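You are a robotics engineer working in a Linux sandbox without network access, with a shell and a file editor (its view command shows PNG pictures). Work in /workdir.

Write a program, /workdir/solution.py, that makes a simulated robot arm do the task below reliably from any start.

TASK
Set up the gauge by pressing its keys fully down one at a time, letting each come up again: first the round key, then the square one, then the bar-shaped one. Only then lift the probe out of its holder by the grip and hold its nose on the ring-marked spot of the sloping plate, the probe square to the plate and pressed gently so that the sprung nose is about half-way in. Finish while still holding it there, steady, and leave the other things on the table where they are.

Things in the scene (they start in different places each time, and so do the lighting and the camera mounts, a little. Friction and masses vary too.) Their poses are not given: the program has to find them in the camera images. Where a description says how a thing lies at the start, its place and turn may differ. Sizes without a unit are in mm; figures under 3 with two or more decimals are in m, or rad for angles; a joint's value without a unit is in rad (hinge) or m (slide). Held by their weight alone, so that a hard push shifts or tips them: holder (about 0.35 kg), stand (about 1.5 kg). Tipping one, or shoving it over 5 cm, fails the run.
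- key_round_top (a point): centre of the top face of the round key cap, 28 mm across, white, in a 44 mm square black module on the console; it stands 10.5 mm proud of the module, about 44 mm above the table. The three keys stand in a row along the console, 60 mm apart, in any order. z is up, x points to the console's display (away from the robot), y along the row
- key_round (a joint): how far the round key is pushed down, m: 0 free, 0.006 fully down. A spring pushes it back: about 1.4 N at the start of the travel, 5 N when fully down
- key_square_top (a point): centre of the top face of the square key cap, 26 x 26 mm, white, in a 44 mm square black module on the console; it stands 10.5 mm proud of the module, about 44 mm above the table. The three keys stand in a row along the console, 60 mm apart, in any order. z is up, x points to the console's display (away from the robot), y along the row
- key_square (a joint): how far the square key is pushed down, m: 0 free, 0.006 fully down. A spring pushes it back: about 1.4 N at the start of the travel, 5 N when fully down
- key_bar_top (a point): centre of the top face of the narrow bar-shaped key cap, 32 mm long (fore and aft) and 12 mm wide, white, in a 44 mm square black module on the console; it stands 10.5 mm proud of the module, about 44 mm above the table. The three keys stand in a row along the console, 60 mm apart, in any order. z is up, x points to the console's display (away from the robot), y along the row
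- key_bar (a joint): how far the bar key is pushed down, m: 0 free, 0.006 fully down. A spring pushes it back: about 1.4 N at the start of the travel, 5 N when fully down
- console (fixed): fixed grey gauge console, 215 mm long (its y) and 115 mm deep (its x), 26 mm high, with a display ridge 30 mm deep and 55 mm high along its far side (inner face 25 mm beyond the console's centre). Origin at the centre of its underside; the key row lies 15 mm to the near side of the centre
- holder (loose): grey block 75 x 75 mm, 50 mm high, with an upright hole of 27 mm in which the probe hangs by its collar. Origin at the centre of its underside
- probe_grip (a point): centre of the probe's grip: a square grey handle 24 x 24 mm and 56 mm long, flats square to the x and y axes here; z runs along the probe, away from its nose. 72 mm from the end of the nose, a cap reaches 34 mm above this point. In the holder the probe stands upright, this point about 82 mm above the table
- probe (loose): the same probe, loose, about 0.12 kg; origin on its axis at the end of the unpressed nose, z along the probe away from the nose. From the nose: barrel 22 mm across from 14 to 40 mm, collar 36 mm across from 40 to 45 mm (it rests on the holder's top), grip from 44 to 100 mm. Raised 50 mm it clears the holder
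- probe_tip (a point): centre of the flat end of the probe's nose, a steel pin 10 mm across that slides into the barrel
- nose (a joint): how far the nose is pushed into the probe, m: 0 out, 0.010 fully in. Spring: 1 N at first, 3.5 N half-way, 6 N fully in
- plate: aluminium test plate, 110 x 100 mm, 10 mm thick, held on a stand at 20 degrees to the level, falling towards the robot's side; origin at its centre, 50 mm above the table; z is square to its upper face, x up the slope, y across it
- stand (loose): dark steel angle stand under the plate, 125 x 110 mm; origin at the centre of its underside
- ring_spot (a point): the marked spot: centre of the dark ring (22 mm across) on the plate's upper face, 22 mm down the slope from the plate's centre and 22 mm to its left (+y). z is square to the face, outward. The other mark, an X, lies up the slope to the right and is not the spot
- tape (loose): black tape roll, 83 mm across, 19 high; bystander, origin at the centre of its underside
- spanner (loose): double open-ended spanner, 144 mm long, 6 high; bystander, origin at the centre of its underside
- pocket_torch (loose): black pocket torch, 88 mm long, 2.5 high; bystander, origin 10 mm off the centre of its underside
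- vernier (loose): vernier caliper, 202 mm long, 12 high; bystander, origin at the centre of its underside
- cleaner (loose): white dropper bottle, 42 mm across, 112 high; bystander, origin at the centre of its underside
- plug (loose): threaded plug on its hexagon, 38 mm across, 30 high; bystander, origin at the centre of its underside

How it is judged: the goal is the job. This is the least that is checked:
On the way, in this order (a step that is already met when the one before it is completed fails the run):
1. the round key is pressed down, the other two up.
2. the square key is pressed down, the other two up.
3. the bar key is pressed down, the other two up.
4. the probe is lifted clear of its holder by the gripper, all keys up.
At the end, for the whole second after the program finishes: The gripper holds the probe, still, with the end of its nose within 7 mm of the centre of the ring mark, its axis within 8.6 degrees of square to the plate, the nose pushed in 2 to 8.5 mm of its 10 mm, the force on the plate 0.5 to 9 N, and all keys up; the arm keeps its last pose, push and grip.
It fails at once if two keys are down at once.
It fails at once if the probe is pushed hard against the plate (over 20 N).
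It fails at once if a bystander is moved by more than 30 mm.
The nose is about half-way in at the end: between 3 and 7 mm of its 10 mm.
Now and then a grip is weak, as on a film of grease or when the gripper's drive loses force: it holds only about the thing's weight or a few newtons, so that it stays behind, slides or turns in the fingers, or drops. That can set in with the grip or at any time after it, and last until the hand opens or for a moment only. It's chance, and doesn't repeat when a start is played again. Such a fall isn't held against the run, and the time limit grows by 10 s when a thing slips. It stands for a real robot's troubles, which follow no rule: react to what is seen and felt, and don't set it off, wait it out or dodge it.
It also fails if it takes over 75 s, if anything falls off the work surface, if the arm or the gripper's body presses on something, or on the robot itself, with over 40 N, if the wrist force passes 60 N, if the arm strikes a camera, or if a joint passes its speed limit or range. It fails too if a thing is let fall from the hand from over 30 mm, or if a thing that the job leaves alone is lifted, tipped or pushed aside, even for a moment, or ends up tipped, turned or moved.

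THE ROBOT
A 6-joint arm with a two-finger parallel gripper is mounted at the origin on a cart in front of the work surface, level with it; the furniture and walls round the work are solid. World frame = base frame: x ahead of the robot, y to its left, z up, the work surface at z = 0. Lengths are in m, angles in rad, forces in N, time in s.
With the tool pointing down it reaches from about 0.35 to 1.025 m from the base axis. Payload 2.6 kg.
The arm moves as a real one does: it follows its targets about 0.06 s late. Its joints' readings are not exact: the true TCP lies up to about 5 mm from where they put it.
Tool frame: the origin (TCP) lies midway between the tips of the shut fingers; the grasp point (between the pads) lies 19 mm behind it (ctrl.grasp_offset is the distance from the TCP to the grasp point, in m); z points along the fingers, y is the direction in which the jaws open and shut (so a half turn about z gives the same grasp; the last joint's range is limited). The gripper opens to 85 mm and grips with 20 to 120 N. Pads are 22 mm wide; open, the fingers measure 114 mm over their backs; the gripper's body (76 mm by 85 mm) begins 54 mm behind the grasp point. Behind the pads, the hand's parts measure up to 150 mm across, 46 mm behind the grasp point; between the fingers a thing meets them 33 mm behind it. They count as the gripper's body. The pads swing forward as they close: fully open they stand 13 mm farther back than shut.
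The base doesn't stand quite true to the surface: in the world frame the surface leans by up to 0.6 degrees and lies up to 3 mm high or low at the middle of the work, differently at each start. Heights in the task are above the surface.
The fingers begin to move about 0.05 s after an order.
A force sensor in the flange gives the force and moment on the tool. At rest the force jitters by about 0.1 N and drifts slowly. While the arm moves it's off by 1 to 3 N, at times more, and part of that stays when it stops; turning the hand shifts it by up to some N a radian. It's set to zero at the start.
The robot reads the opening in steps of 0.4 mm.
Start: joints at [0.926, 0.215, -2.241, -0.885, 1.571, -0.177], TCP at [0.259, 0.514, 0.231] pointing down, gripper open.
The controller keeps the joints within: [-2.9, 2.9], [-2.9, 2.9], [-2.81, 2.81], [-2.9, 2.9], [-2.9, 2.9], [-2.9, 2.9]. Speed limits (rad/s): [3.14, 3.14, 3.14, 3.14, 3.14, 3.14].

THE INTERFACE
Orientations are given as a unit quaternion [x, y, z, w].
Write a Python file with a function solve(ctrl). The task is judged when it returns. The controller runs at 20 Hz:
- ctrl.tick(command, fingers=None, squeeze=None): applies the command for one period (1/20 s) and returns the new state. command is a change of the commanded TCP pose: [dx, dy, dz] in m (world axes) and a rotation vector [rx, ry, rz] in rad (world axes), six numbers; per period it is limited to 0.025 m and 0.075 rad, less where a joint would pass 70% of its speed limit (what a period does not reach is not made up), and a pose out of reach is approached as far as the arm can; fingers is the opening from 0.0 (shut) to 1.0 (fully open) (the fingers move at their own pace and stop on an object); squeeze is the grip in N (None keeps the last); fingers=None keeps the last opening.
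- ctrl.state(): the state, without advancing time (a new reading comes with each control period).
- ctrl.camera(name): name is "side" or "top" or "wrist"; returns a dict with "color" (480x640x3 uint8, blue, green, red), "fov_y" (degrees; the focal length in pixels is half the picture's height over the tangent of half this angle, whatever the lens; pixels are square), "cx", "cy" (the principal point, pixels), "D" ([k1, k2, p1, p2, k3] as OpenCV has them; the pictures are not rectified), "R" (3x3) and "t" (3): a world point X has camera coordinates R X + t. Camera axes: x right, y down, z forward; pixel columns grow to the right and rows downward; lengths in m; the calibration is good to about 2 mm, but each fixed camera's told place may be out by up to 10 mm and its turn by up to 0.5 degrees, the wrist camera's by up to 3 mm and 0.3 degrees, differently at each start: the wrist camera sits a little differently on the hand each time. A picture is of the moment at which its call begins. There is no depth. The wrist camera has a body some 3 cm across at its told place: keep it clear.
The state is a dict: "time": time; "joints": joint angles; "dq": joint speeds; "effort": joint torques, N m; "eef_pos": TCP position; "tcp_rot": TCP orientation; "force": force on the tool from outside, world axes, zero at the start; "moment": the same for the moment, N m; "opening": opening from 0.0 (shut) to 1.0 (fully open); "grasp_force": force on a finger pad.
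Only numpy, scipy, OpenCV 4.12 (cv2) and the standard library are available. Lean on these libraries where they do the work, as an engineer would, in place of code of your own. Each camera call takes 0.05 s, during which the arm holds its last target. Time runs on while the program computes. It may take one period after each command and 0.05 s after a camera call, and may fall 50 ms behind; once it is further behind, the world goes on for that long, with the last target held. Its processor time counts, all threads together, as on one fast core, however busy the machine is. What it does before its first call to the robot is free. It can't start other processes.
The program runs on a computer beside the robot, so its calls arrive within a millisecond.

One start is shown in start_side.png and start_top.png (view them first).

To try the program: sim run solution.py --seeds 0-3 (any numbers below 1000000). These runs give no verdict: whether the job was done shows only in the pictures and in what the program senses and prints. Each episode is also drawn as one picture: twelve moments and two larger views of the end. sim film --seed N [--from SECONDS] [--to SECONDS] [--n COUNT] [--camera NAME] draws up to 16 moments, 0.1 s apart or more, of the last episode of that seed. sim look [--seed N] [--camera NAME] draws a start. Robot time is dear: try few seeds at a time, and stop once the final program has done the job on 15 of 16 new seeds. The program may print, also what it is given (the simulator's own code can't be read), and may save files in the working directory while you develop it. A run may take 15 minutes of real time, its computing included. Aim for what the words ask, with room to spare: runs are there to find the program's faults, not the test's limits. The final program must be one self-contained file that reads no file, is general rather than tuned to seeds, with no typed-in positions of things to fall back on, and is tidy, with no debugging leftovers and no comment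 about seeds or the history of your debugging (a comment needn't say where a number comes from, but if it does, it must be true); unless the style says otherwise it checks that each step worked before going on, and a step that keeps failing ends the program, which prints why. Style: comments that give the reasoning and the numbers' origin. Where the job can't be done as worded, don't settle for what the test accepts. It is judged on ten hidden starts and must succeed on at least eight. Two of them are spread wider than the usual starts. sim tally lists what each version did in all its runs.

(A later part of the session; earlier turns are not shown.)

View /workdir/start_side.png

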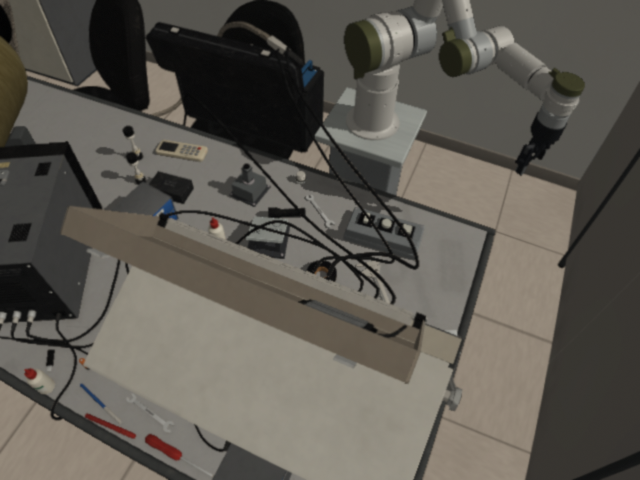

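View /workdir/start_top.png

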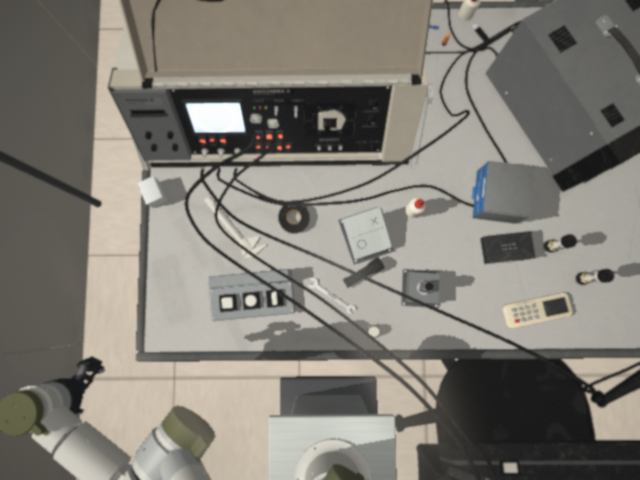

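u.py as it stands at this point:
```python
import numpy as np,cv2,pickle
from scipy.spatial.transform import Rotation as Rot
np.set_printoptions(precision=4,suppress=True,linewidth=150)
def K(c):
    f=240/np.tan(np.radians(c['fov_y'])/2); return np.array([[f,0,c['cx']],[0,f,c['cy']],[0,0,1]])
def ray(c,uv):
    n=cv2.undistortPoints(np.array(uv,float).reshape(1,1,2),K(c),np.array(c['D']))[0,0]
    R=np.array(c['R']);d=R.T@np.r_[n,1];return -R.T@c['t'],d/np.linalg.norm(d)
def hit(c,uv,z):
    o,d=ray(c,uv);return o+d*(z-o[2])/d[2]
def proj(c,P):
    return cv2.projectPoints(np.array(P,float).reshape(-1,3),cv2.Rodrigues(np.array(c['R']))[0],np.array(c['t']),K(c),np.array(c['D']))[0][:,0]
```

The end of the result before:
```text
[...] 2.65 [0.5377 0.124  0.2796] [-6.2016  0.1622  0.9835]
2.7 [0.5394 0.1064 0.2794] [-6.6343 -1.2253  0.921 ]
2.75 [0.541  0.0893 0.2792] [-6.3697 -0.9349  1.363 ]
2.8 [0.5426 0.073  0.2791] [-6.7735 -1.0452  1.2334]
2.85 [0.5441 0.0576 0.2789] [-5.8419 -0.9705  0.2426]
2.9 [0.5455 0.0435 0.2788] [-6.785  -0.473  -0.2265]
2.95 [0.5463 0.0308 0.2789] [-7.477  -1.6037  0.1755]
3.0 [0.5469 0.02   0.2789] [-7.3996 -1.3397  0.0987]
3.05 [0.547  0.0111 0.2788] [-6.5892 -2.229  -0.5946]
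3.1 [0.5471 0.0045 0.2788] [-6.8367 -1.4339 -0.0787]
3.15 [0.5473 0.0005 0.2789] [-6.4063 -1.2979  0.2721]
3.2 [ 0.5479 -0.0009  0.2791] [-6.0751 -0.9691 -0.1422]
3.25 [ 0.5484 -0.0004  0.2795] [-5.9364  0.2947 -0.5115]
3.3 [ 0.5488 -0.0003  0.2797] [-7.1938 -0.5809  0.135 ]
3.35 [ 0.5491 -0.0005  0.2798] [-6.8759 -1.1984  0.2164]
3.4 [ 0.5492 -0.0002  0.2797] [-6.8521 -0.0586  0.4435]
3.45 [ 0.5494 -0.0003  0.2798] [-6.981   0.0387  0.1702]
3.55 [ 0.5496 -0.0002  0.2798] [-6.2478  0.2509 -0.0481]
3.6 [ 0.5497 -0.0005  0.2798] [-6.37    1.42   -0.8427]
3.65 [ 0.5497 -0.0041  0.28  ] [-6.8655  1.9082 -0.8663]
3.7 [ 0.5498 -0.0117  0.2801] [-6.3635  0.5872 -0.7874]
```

```bash
cd /workdir; cat > p2.py <<'E'
import numpy as np, pickle, time, os
from scipy.spatial.transform import Rotation as Rot
def down(yaw): return Rot.from_euler('z',yaw)*Rot.from_euler('x',np.pi)
def solve(ctrl):
    np.set_printoptions(precision=4,suppress=True)
    D={'w':[],'log':[]}
    def tick(c,tag='',**k):
        s=ctrl.tick(c,**k); D['log'].append((tag,np.array(c),s)); return s
    def move(p,R,f=None,pic=True,v=0.012,fix=False):
      for rep in range(1+fix):
        s=ctrl.state(); p0=np.array(s['eef_pos']); dp=np.array(p)-p0; dr=(R*Rot.from_quat(s['tcp_rot']).inv()).as_rotvec()
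        n=int(max(np.linalg.norm(dp)/v,np.linalg.norm(dr)/0.04,4))+1
        u=np.linspace(0,1,n+1); u=np.diff(u*u*(3-2*u))
        for k in u: tick(np.r_[dp*k,dr*k],fingers=f)
        for k in range(5): s=tick(np.zeros(6))
      print(round(s['time'],2),s['eef_pos']-p,s['force'],s['opening'],s['grasp_force'])
      if pic: D['w'].append((ctrl.camera('wrist'),ctrl.state()))
    R=down(0.257)
    move([0.37,0.31,0.17],R,0.0)
    move([0.36,0.31,0.10],R)
    move([0.4067,0.262,0.06],R,fix=True)
    f0=ctrl.state()['force'][2]
    for i in range(70):
        s=tick([0,0,-0.0005,0,0,0],'key')
        if s['force'][2]-f0>14: break
    for i in range(5): tick(np.zeros(6),'key')
    D['w'].append((ctrl.camera('wrist'),ctrl.state()))
    for i in range(20): tick([0,0,0.001,0,0,0],'key')
    move([0.4067,0.262,0.2],R,1.0,pic=False)
    R=down(-0.19)
    move([0.48,-0.17,0.18],R)
    move([0.46,-0.27,0.18],R)
    move([0.5195,-0.226,0.15],R,0.6,fix=True)
    move([0.5195,-0.226,0.065],R,v=0.005,fix=True)
    for i in range(20): tick(np.zeros(6),'grip',fingers=0,squeeze=60)
    D['w'].append((ctrl.camera('wrist'),ctrl.state()))
    move([0.5195,-0.226,0.19],R,v=0.004)
    Rp=Rot.from_euler('z',0.34)*Rot.from_euler('y',-np.radians(20)); n=Rp.apply([0,0,1]); R=Rp*down(0)
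    ring=np.array([0.507,-0.045,0.047])
    move(ring+n*0.13,R)
    move(ring+n*0.07,R,fix=True)
    for i in range(10): s=tick(np.zeros(6),'nose')
    f0=s['force']@n
    for i in range(130):
        s=tick(np.r_[-n*0.00025,0,0,0],'nose')
        if s['force']@n-f0>5: break
    for i in range(20): s=tick(np.zeros(6),'nose')
    D['w'].append((ctrl.camera('wrist'),ctrl.state())); D['n']=n
    pickle.dump(D,open('data/c_1.pkl','wb'))
E
sim run p2.py --seeds 1;  python3 -c "
from u import *
D=pickle.load(open(f'data/c_1.pkl','rb'));a=[w[0]['color'] for w in D['w']];print(len(a));a+=[a[0]*0]*3
cv2.imwrite(f'm0.png',np.vstack([np.hstack(a[0:3]),np.hstack(a[3:6])]))
cv2.imwrite(f'm1.png',np.vstack([np.hstack(a[6:9]),np.hstack(a[9:12]),np.hstack(a[12:15])]))
for t,c,s in D['log']:
  if t=='key': print(t,round(s['time'],2),s['eef_pos'],s['force'])
  if t=='grip': print(t,s['eef_pos'],s['force'],s['opening'],s['grasp_force'])
  if t=='nose': print(t,round(s['eef_pos']@D['n']*1000,2),round(s['force']@D['n'],2))
"
```

View /workdir/m0.png

View /workdir/m1.png

```text
seed 1: ran (26.2 s)
  peaks (forces smoothed over 0.04 s; joint_speed as a share of its limit): {'wrist_N': 25.47, 'joint_speed': 0.59}
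  printed:
    1.35 [0.0027 0.0033 0.0047] [-5.1857 -1.2369  0.2712] 0.0 0.0
    2.0 [ 0.0008 -0.0011 -0.0018] [-4.8277 -0.7468  0.0375] 0.0 0.0
    3.15 [0.0013 0.0006 0.0007] [-4.9106 -0.7664  0.0881] 0.0 0.0
    7.85 [-0.0019 -0.0018  0.001 ] [-4.925  -1.2195 -0.1201] 1.0003747072599531 0.0
    9.95 [ 0.0012  0.0018 -0.0004] [-8.127   0.5866 -0.1436] 1.0003747072599531 0.0
    10.7 [ 0.0001 -0.0009  0.0002] [-7.4582  0.9478 -0.0508] 1.0003747072599531 0.0
    11.85 [ 0.001  -0.0014  0.0029] [-7.7206 -0.0549 -0.0338] 0.60192037470726 0.0
    13.55 [-0.0002  0.0007  0.    ] [-7.1974  0.174   0.2225] 0.60192037470726 0.0
    16.5 [-0.0005  0.0013 -0.0007] [-7.6277  0.0154 -1.2119] 0.2755269320843092 58.79322409629822
    17.6 [ 0.0023 -0.0031  0.001 ] [-5.7296 -1.6753 -1.8543] 0.2755269320843092 58.72372269630432
    18.7 [0.0001 0.0002 0.0009] [-5.6176 -1.348  -2.2482] 0.2755269320843092 58.735111355781555
seed 1 drawn, picture: /workdir/pics/film_4_1.png
1 run
13
key 3.25 [0.4079 0.2624 0.0603] [-4.5372 -0.6878 -0.0621]
key 3.3 [0.4078 0.2622 0.0598] [-5.5055 -1.2631  0.4256]
key 3.35 [0.4076 0.2619 0.0589] [-5.5554 -1.5842  0.0744]
key 3.4 [0.4075 0.2618 0.0583] [-5.1573 -0.9915  0.6415]
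key 3.45 [0.4076 0.2618 0.0577] [-5.3162 -0.3905  0.2706]
key 3.5 [0.4078 0.2617 0.0572] [-4.8603 -0.5375 -0.1555]
key 3.55 [0.4079 0.2617 0.0567] [-4.5172 -0.3669 -0.0286]
key 3.6 [0.4079 0.2617 0.0562] [-4.7472 -0.761  -0.4811]
key 3.65 [0.4079 0.2617 0.0557] [-5.0367 -0.8911 -0.2972]
key 3.7 [0.4079 0.2617 0.0553] [-4.9967 -1.0745 -0.3071]
key 3.75 [0.4079 0.2617 0.0548] [-4.4195 -0.7298 -0.2508]
key 3.8 [0.4079 0.2617 0.0543] [-4.733  -0.6544 -0.1597]
key 3.85 [0.4079 0.2617 0.0538] [-4.8916 -0.467  -0.1575]
key 3.9 [0.4079 0.2617 0.0533] [-5.472  -0.6958  0.2947]
key 3.95 [0.4079 0.2617 0.0528] [-5.0649 -1.0666 -0.005 ]
key 4.0 [0.408  0.2617 0.0523] [-5.1522 -0.6615  0.1242]
key 4.05 [0.408  0.2616 0.0518] [-5.3734 -0.6494  0.0429]
key 4.1 [0.408  0.2617 0.0513] [-5.3565 -0.76   -0.4133]
key 4.15 [0.408  0.2616 0.0508] [-4.8189 -0.9808  0.104 ]
key 4.2 [0.408  0.2616 0.0503] [-5.092  -1.2222  0.0958]
key 4.25 [0.408  0.2616 0.0498] [-5.109  -1.244  -0.1378]
key 4.3 [0.408  0.2616 0.0493] [-5.3413 -0.785   0.2469]
key 4.35 [0.408  0.2616 0.0488] [-5.5746 -0.5995  0.4456]
key 4.4 [0.408  0.2616 0.0483] [-5.3336 -1.0231  0.3494]
key 4.45 [0.408  0.2616 0.0478] [-5.3966 -1.2612  0.1091]
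key 4.5 [0.408  0.2616 0.0473] [-4.8764 -0.9447  0.7041]
key 4.55 [0.408  0.2616 0.0468] [-4.8726 -0.8846  0.1428]
key 4.6 [0.408  0.2616 0.0463] [-4.6775 -1.0982  0.1302]
key 4.65 [0.408  0.2616 0.0458] [-4.9643 -1.5637  0.5081]
key 4.7 [0.408  0.2616 0.0453] [-5.325  -1.2912  0.0462]
key 4.75 [0.408  0.2616 0.0448] [-4.8126 -0.5459  0.3969]
key 4.8 [0.408  0.2616 0.0443] [-4.7012 -0.5201  0.5148]
key 4.85 [0.408  0.2616 0.0438] [-4.5185 -0.8655  0.4266]
key 4.9 [0.408  0.2616 0.0433] [-5.1487 -1.0388  0.7157]
key 4.95 [0.408  0.2616 0.0428] [-5.2458 -1.5624  1.131 ]
key 5.0 [0.408  0.2617 0.0424] [-6.1117 -1.9241  2.0342]
key 5.05 [0.408  0.2617 0.0419] [-6.0882 -1.3656  2.1637]
key 5.1 [0.408  0.2617 0.0414] [-5.9693 -0.9046  1.8944]
key 5.15 [0.408  0.2617 0.0409] [-6.0747 -1.4172  3.1828]
key 5.2 [0.408  0.2617 0.0404] [-6.2944 -1.2192  2.9332]
key 5.25 [0.408  0.2617 0.0399] [-6.7288 -1.3607  2.8837]
key 5.3 [0.408  0.2617 0.0394] [-6.6323 -1.7593  3.5659]
key 5.35 [0.408  0.2617 0.0389] [-6.8535 -1.8774  3.7335]
key 5.4 [0.4079 0.2617 0.0384] [-7.0621 -2.1384  4.2208]
key 5.45 [0.4079 0.2617 0.0379] [-7.362  -2.1895  4.3503]
key 5.5 [0.4079 0.2617 0.0374] [-7.3353 -2.3175  4.7407]
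key 5.55 [0.4079 0.2617 0.0369] [-7.3887 -2.0239  5.1039]
key 5.6 [0.408  0.2617 0.0366] [-10.9322  -3.0861  11.4144]
key 5.65 [0.408  0.2617 0.0365] [-13.7722  -4.724   16.3478]
key 5.7 [0.4081 0.2617 0.0364] [-16.2937  -5.7322  21.9086]
key 5.75 [0.4081 0.2617 0.0364] [-16.7658  -5.859   22.4169]
key 5.8 [0.4081 0.2617 0.0364] [-16.8649  -6.0672  22.3631]
key 5.85 [0.4081 0.2617 0.0364] [-16.9509  -6.0165  22.2707]
key 5.9 [0.4081 0.2617 0.0364] [-16.8907  -6.0989  22.5066]
key 6.0 [0.4081 0.2617 0.0364] [-17.4987  -6.4431  22.4361]
key 6.05 [0.4081 0.2617 0.0364] [-16.908   -5.7526  22.0714]
key 6.1 [0.408  0.2617 0.0366] [-14.7803  -4.8266  14.6178]
key 6.15 [0.408  0.2617 0.0368] [-10.3006  -2.9935   5.7173]
key 6.2 [0.408  0.2617 0.0373] [-9.5459 -2.0391  4.4714]
key 6.25 [0.4083 0.2618 0.0384] [-8.3946 -1.8508  4.2934]
key 6.3 [0.4085 0.2619 0.0394] [-7.7633 -1.7918  2.6365]
key 6.35 [0.4087 0.262  0.0406] [-7.6862 -2.268   1.5239]
key 6.4 [0.4093 0.2622 0.0422] [-6.5311 -1.054   1.8101]
key 6.45 [0.4098 0.2623 0.0437] [-4.7545 -0.995  -0.4416]
key 6.5 [0.41   0.2624 0.0452] [-4.4899 -1.3348 -0.2493]
key 6.55 [0.4096 0.2623 0.0463] [-4.7205 -0.4408 -0.0958]
key 6.6 [0.4092 0.2621 0.0474] [-4.7622 -0.7463 -0.5653]
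key 6.65 [0.4089 0.262  0.0484] [-4.9416 -0.9061 -0.162 ]
key 6.7 [0.4087 0.2619 0.0495] [-5.5352 -1.5292 -0.0299]
key 6.75 [0.4085 0.2619 0.0505] [-4.8053 -0.9184 -0.1699]
key 6.8 [0.4084 0.2618 0.0515] [-5.0201 -0.7258 -0.993 ]
key 6.85 [0.4083 0.2618 0.0525] [-4.9672 -0.5725 -0.4731]
key 6.9 [0.4082 0.2617 0.0535] [-4.9938 -0.9901 -0.5671]
key 6.95 [0.4082 0.2617 0.0545] [-5.1024 -0.6324 -0.2514]
grip [ 0.5193 -0.2252  0.065 ] [-7.0699  0.2172  0.1729] 0.60192037470726 0.0
grip [ 0.5194 -0.2252  0.065 ] [-7.4299  0.1347 -0.1609] 0.5298594847775177 0.0
grip [ 0.5194 -0.2251  0.065 ] [-7.3464  0.1301  0.2026] 0.44508196721311477 0.0
grip [ 0.5193 -0.2252  0.065 ] [-7.1486  0.0753  0.0085] 0.3560655737704918 0.03611438083651393
grip [ 0.5195 -0.2256  0.0653] [-8.7464  2.1688  6.198 ] 0.2755269320843092 54.446194767951965
grip [ 0.5195 -0.2255  0.0653] [-7.6456  0.7943  4.7898] 0.2755269320843092 59.494494795799255
grip [ 0.5195 -0.2254  0.0653] [-7.6768  0.1404  2.231 ] 0.2755269320843092 59.23739969730377
grip [ 0.5195 -0.2255  0.0653] [-7.5126  0.669   2.865 ] 0.2755269320843092 59.443597197532654
grip [ 0.5195 -0.2255  0.0653] [-7.6543  0.443   3.0817] 0.2755269320843092 59.41136062145233
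grip [ 0.5195 -0.2255  0.0653] [-8.1619  0.9125  3.3012] 0.2755269320843092 59.40874457359314
grip [ 0.5195 -0.2255  0.0653] [-7.4453  0.1199  2.5419] 0.2755269320843092 59.416707158088684
grip [ 0.5195 -0.2255  0.0653] [-7.5282  0.759   3.0527] 0.2755269320843092 59.40983533859253
grip [ 0.5195 -0.2255  0.0653] [-7.6885  0.4282  3.1872] 0.2755269320843092 59.41292703151703
grip [ 0.5195 -0.2255  0.0653] [-7.5673  0.466   3.0849] 0.2755269320843092 59.411290884017944
grip [ 0.5195 -0.2255  0.0653] [-7.5548  0.2142  3.0443] 0.2755269320843092 59.41256403923035
grip [ 0.5195 -0.2254  0.0653] [-7.0862  0.1067  3.1674] 0.2755269320843092 59.412190318107605
grip [ 0.5194 -0.2254  0.0653] [-7.6789 -0.0941  3.3664] 0.2755269320843092 59.41076338291168
grip [ 0.5194 -0.2254  0.0653] [-7.2293  0.1694  3.78  ] 0.2755269320843092 59.40322995185852
grip [ 0.5194 -0.2254  0.0653] [-7.0398 -0.1276  4.4001] 0.2755269320843092 59.39798176288605
grip [ 0.5194 -0.2254  0.0653] [-6.9127 -0.2551  4.7477] 0.2755269320843092 59.395743012428284
nose -43.57 -0.43
nose -43.63 -0.14
nose -43.69 0.05
nose -43.72 -0.58
nose -43.76 -0.27
nose -43.79 -0.34
nose -43.8 -0.26
nose -43.82 -0.31
nose -43.83 0.01
nose -43.84 0.4
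nose -43.83 -0.21
nose -43.82 -0.35
nose -43.82 -0.43
nose -43.81 0.07
nose -43.89 0.61
nose -44.44 -0.27
nose -45.11 0.37
nose -45.78 0.1
nose -46.21 0.32
nose -46.39 0.26
nose -46.65 0.18
nose -46.9 0.09
nose -47.14 -0.3
nose -47.37 0.13
nose -47.59 -0.09
nose -47.82 0.09
nose -48.04 -0.45
nose -48.27 -0.02
nose -48.49 0.48
nose -48.72 -0.02
nose -48.95 -0.39
nose -49.18 -0.18
nose -49.41 -0.05
nose -49.68 -0.58
nose -49.94 -0.08
nose -50.21 0.01
nose -50.48 0.18
nose -50.75 0.04
nose -51.02 0.55
nose -51.28 0.27
nose -51.54 0.23
nose -51.8 0.21
nose -52.05 0.06
nose -52.3 0.06
nose -52.56 0.27
nose -52.81 0.23
nose -53.06 0.19
nose -53.3 -0.36
nose -53.55 -0.15
nose -53.8 -0.22
nose -54.05 0.18
nose -54.3 0.12
nose -54.55 0.06
nose -54.8 0.33
nose -55.05 0.66
nose -55.3 0.4
nose -55.55 0.18
nose -55.8 0.26
nose -56.05 0.48
nose -56.3 0.32
nose -56.55 0.46
nose -56.8 0.36
nose -57.05 0.44
nose -57.3 -0.01
nose -57.55 0.27
nose -57.8 -0.02
nose -58.05 0.2
nose -58.29 1.0
nose -58.42 1.8
nose -58.66 1.35
nose -58.92 1.77
nose -59.18 2.16
nose -59.43 2.02
nose -59.68 1.81
nose -59.94 2.43
nose -60.19 2.4
nose -60.44 2.76
nose -60.7 2.62
nose -60.95 2.79
nose -61.2 2.75
nose -61.45 2.97
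nose -61.7 2.77
nose -61.95 3.23
nose -62.2 3.55
nose -62.45 3.69
nose -62.7 3.37
nose -62.95 3.75
nose -63.2 4.23
nose -63.45 3.95
nose -63.71 4.21
nose -63.95 4.12
nose -64.21 4.54
nose -64.46 4.25
nose -64.71 4.58
nose -64.96 4.75
nose -65.21 4.98
nose -65.46 4.93
nose -65.71 5.12
nose -65.96 4.74
nose -66.22 5.17
nose -66.46 5.33
nose -66.71 5.57
nose -66.97 5.53
nose -67.07 5.35
nose -67.02 5.64
nose -67.05 5.41
nose -67.04 5.81
nose -67.04 5.24
nose -67.04 5.64
nose -67.04 5.58
nose -67.04 5.79
nose -67.04 6.13
nose -67.04 5.31
nose -67.04 5.69
nose -67.04 5.31
nose -67.04 5.16
nose -67.04 5.41
nose -67.04 5.41
nose -67.04 5.61
nose -67.04 5.37
nose -67.04 5.32
nose -67.04 5.44
```

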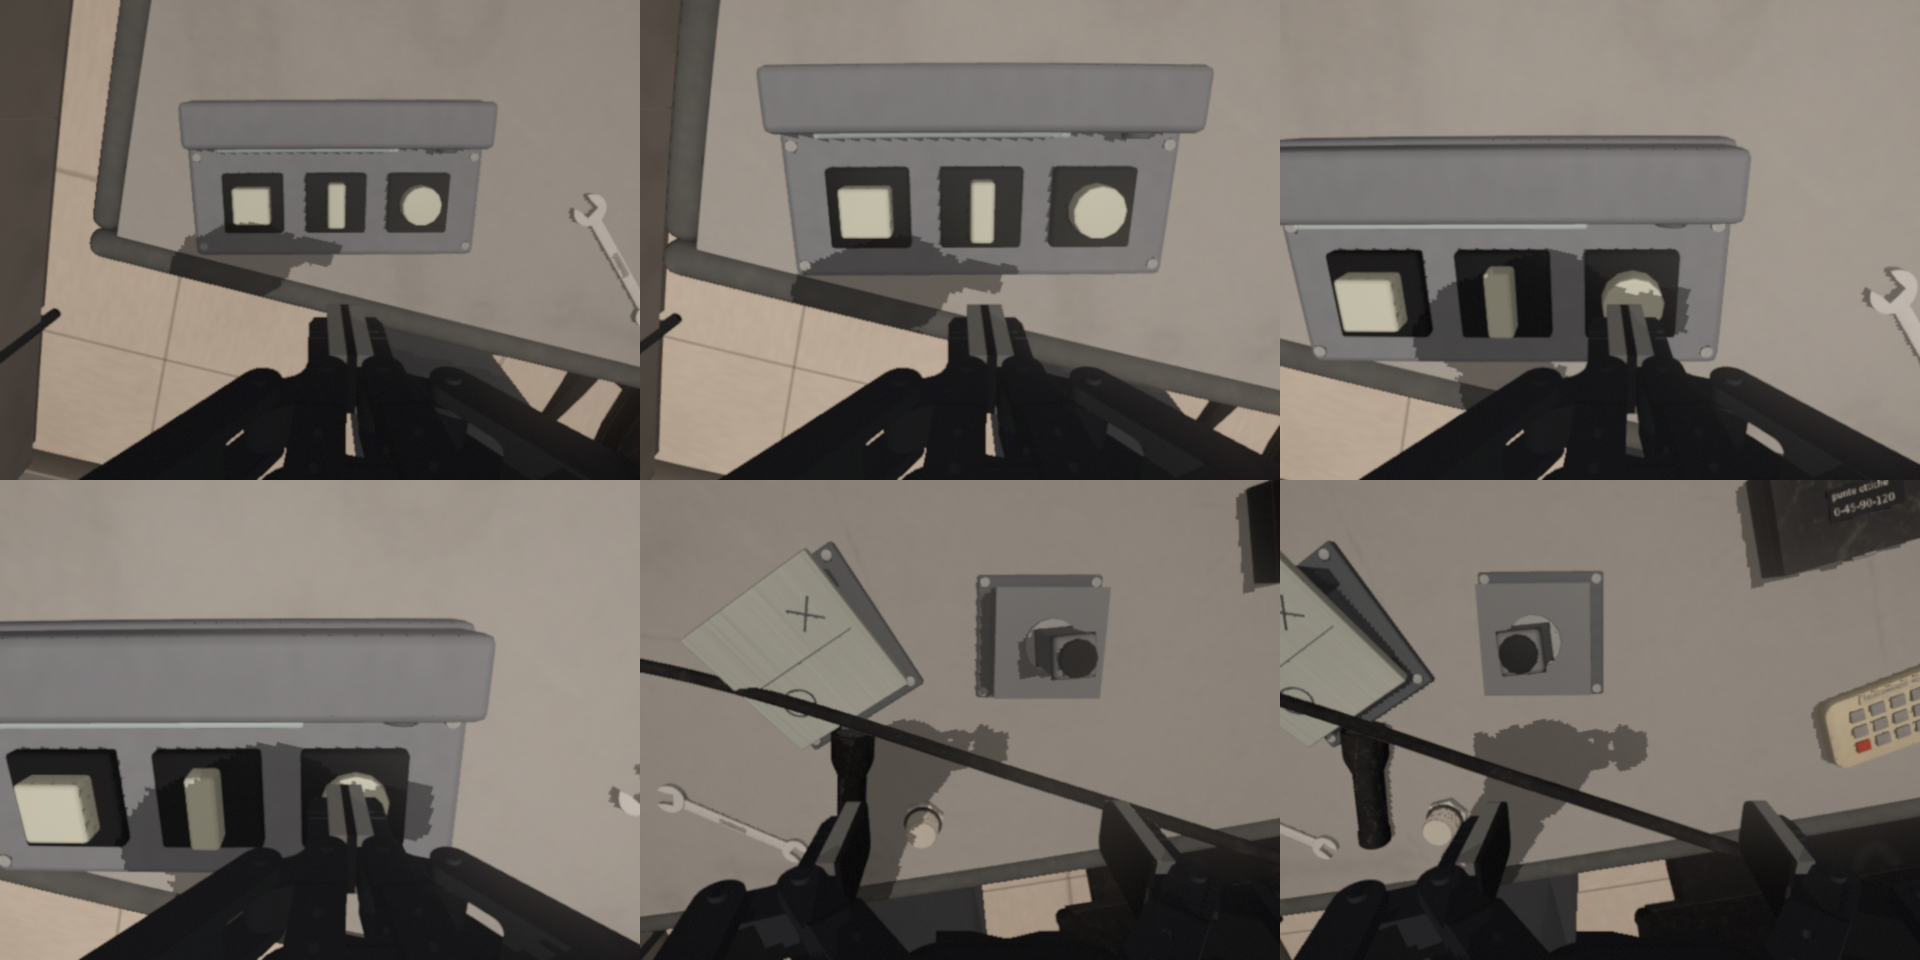

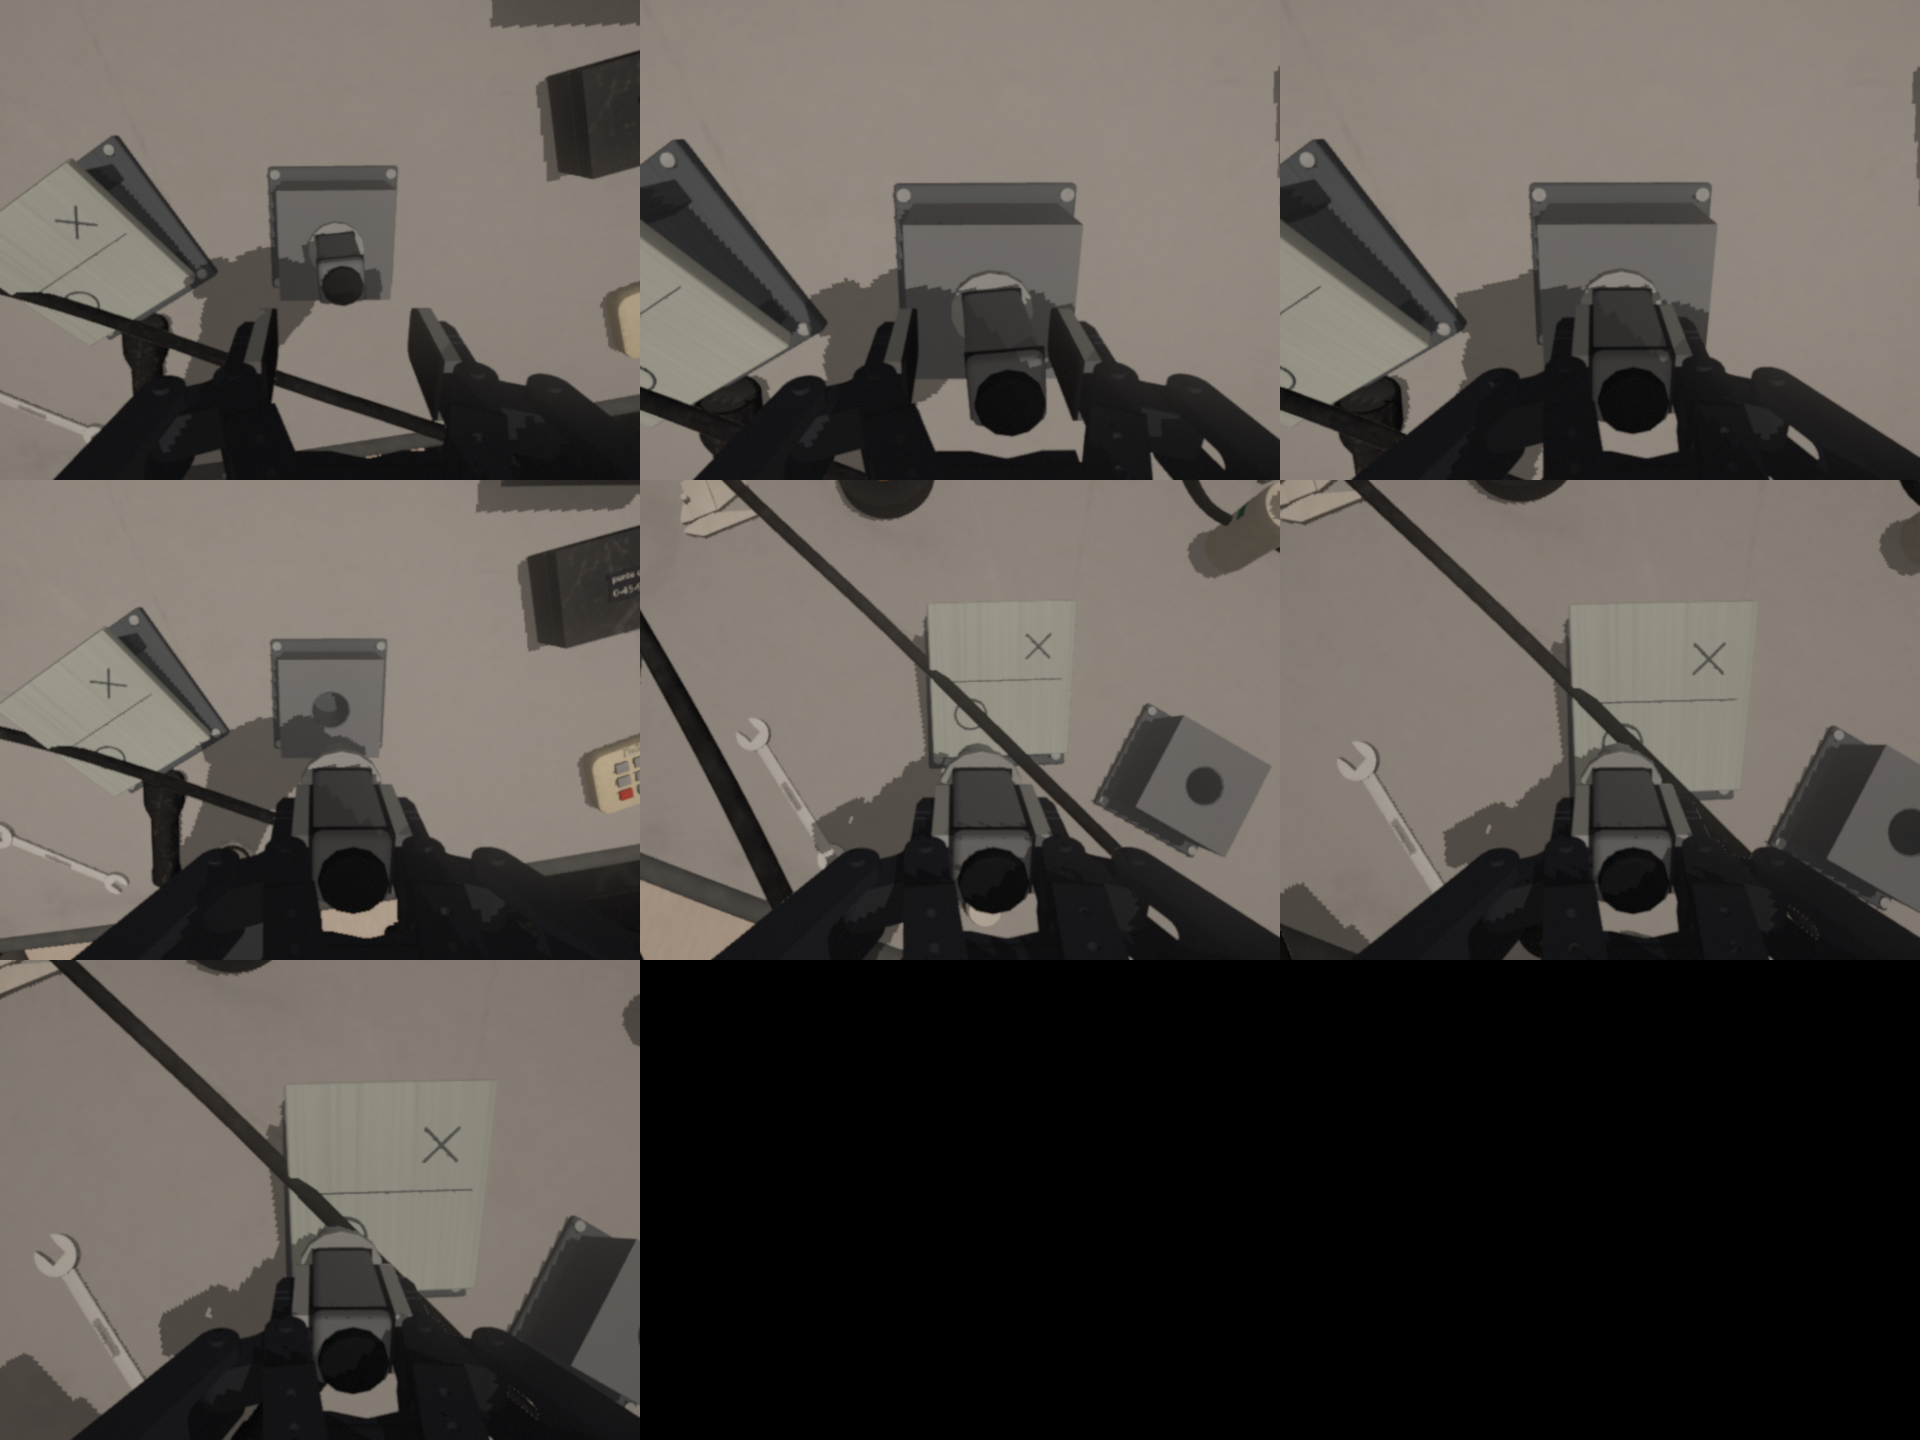

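```bash
cd /workdir; python3 -c "
from u import *
D=pickle.load(open(f'data/c_1.pkl','rb'));W=[w[0] for w in D['w']]
g=lambda im:(255*(im/255.)**0.7).astype('u1')
def cr(i,x,y,s=200): return g(cv2.resize(W[i]['color'][y:y+s,x:x+s],(800,800),interpolation=cv2.INTER_CUBIC))
cv2.imwrite('m0.png',np.vstack([np.hstack([cr(4,310,60),cr(5,170,60)]),np.hstack([cr(6,240,140),cr(10,250,250)])]))
# plate rectified
Rp=Rot.from_euler('z',0.37)*Rot.from_euler('y',-np.radians(20))
o=[]
for i in (10,12):
  c=W[i];u,v=np.meshgrid(np.arange(-400,400)*0.0002,np.arange(-400,400)*0.0002)
  P=Rp.apply(np.c_[-v.ravel()+.022,-u.ravel()-.022,0*u.ravel()])+[0.507,-0.045,0.047]
  m=proj(c,P).reshape(800,800,2).astype('f4');o.append(g(cv2.remap(c['color'],m,None,cv2.INTER_CUBIC)))
cv2.imwrite('m1.png',np.hstack(o))
"
```

View /workdir/m0.png

View /workdir/m1.png

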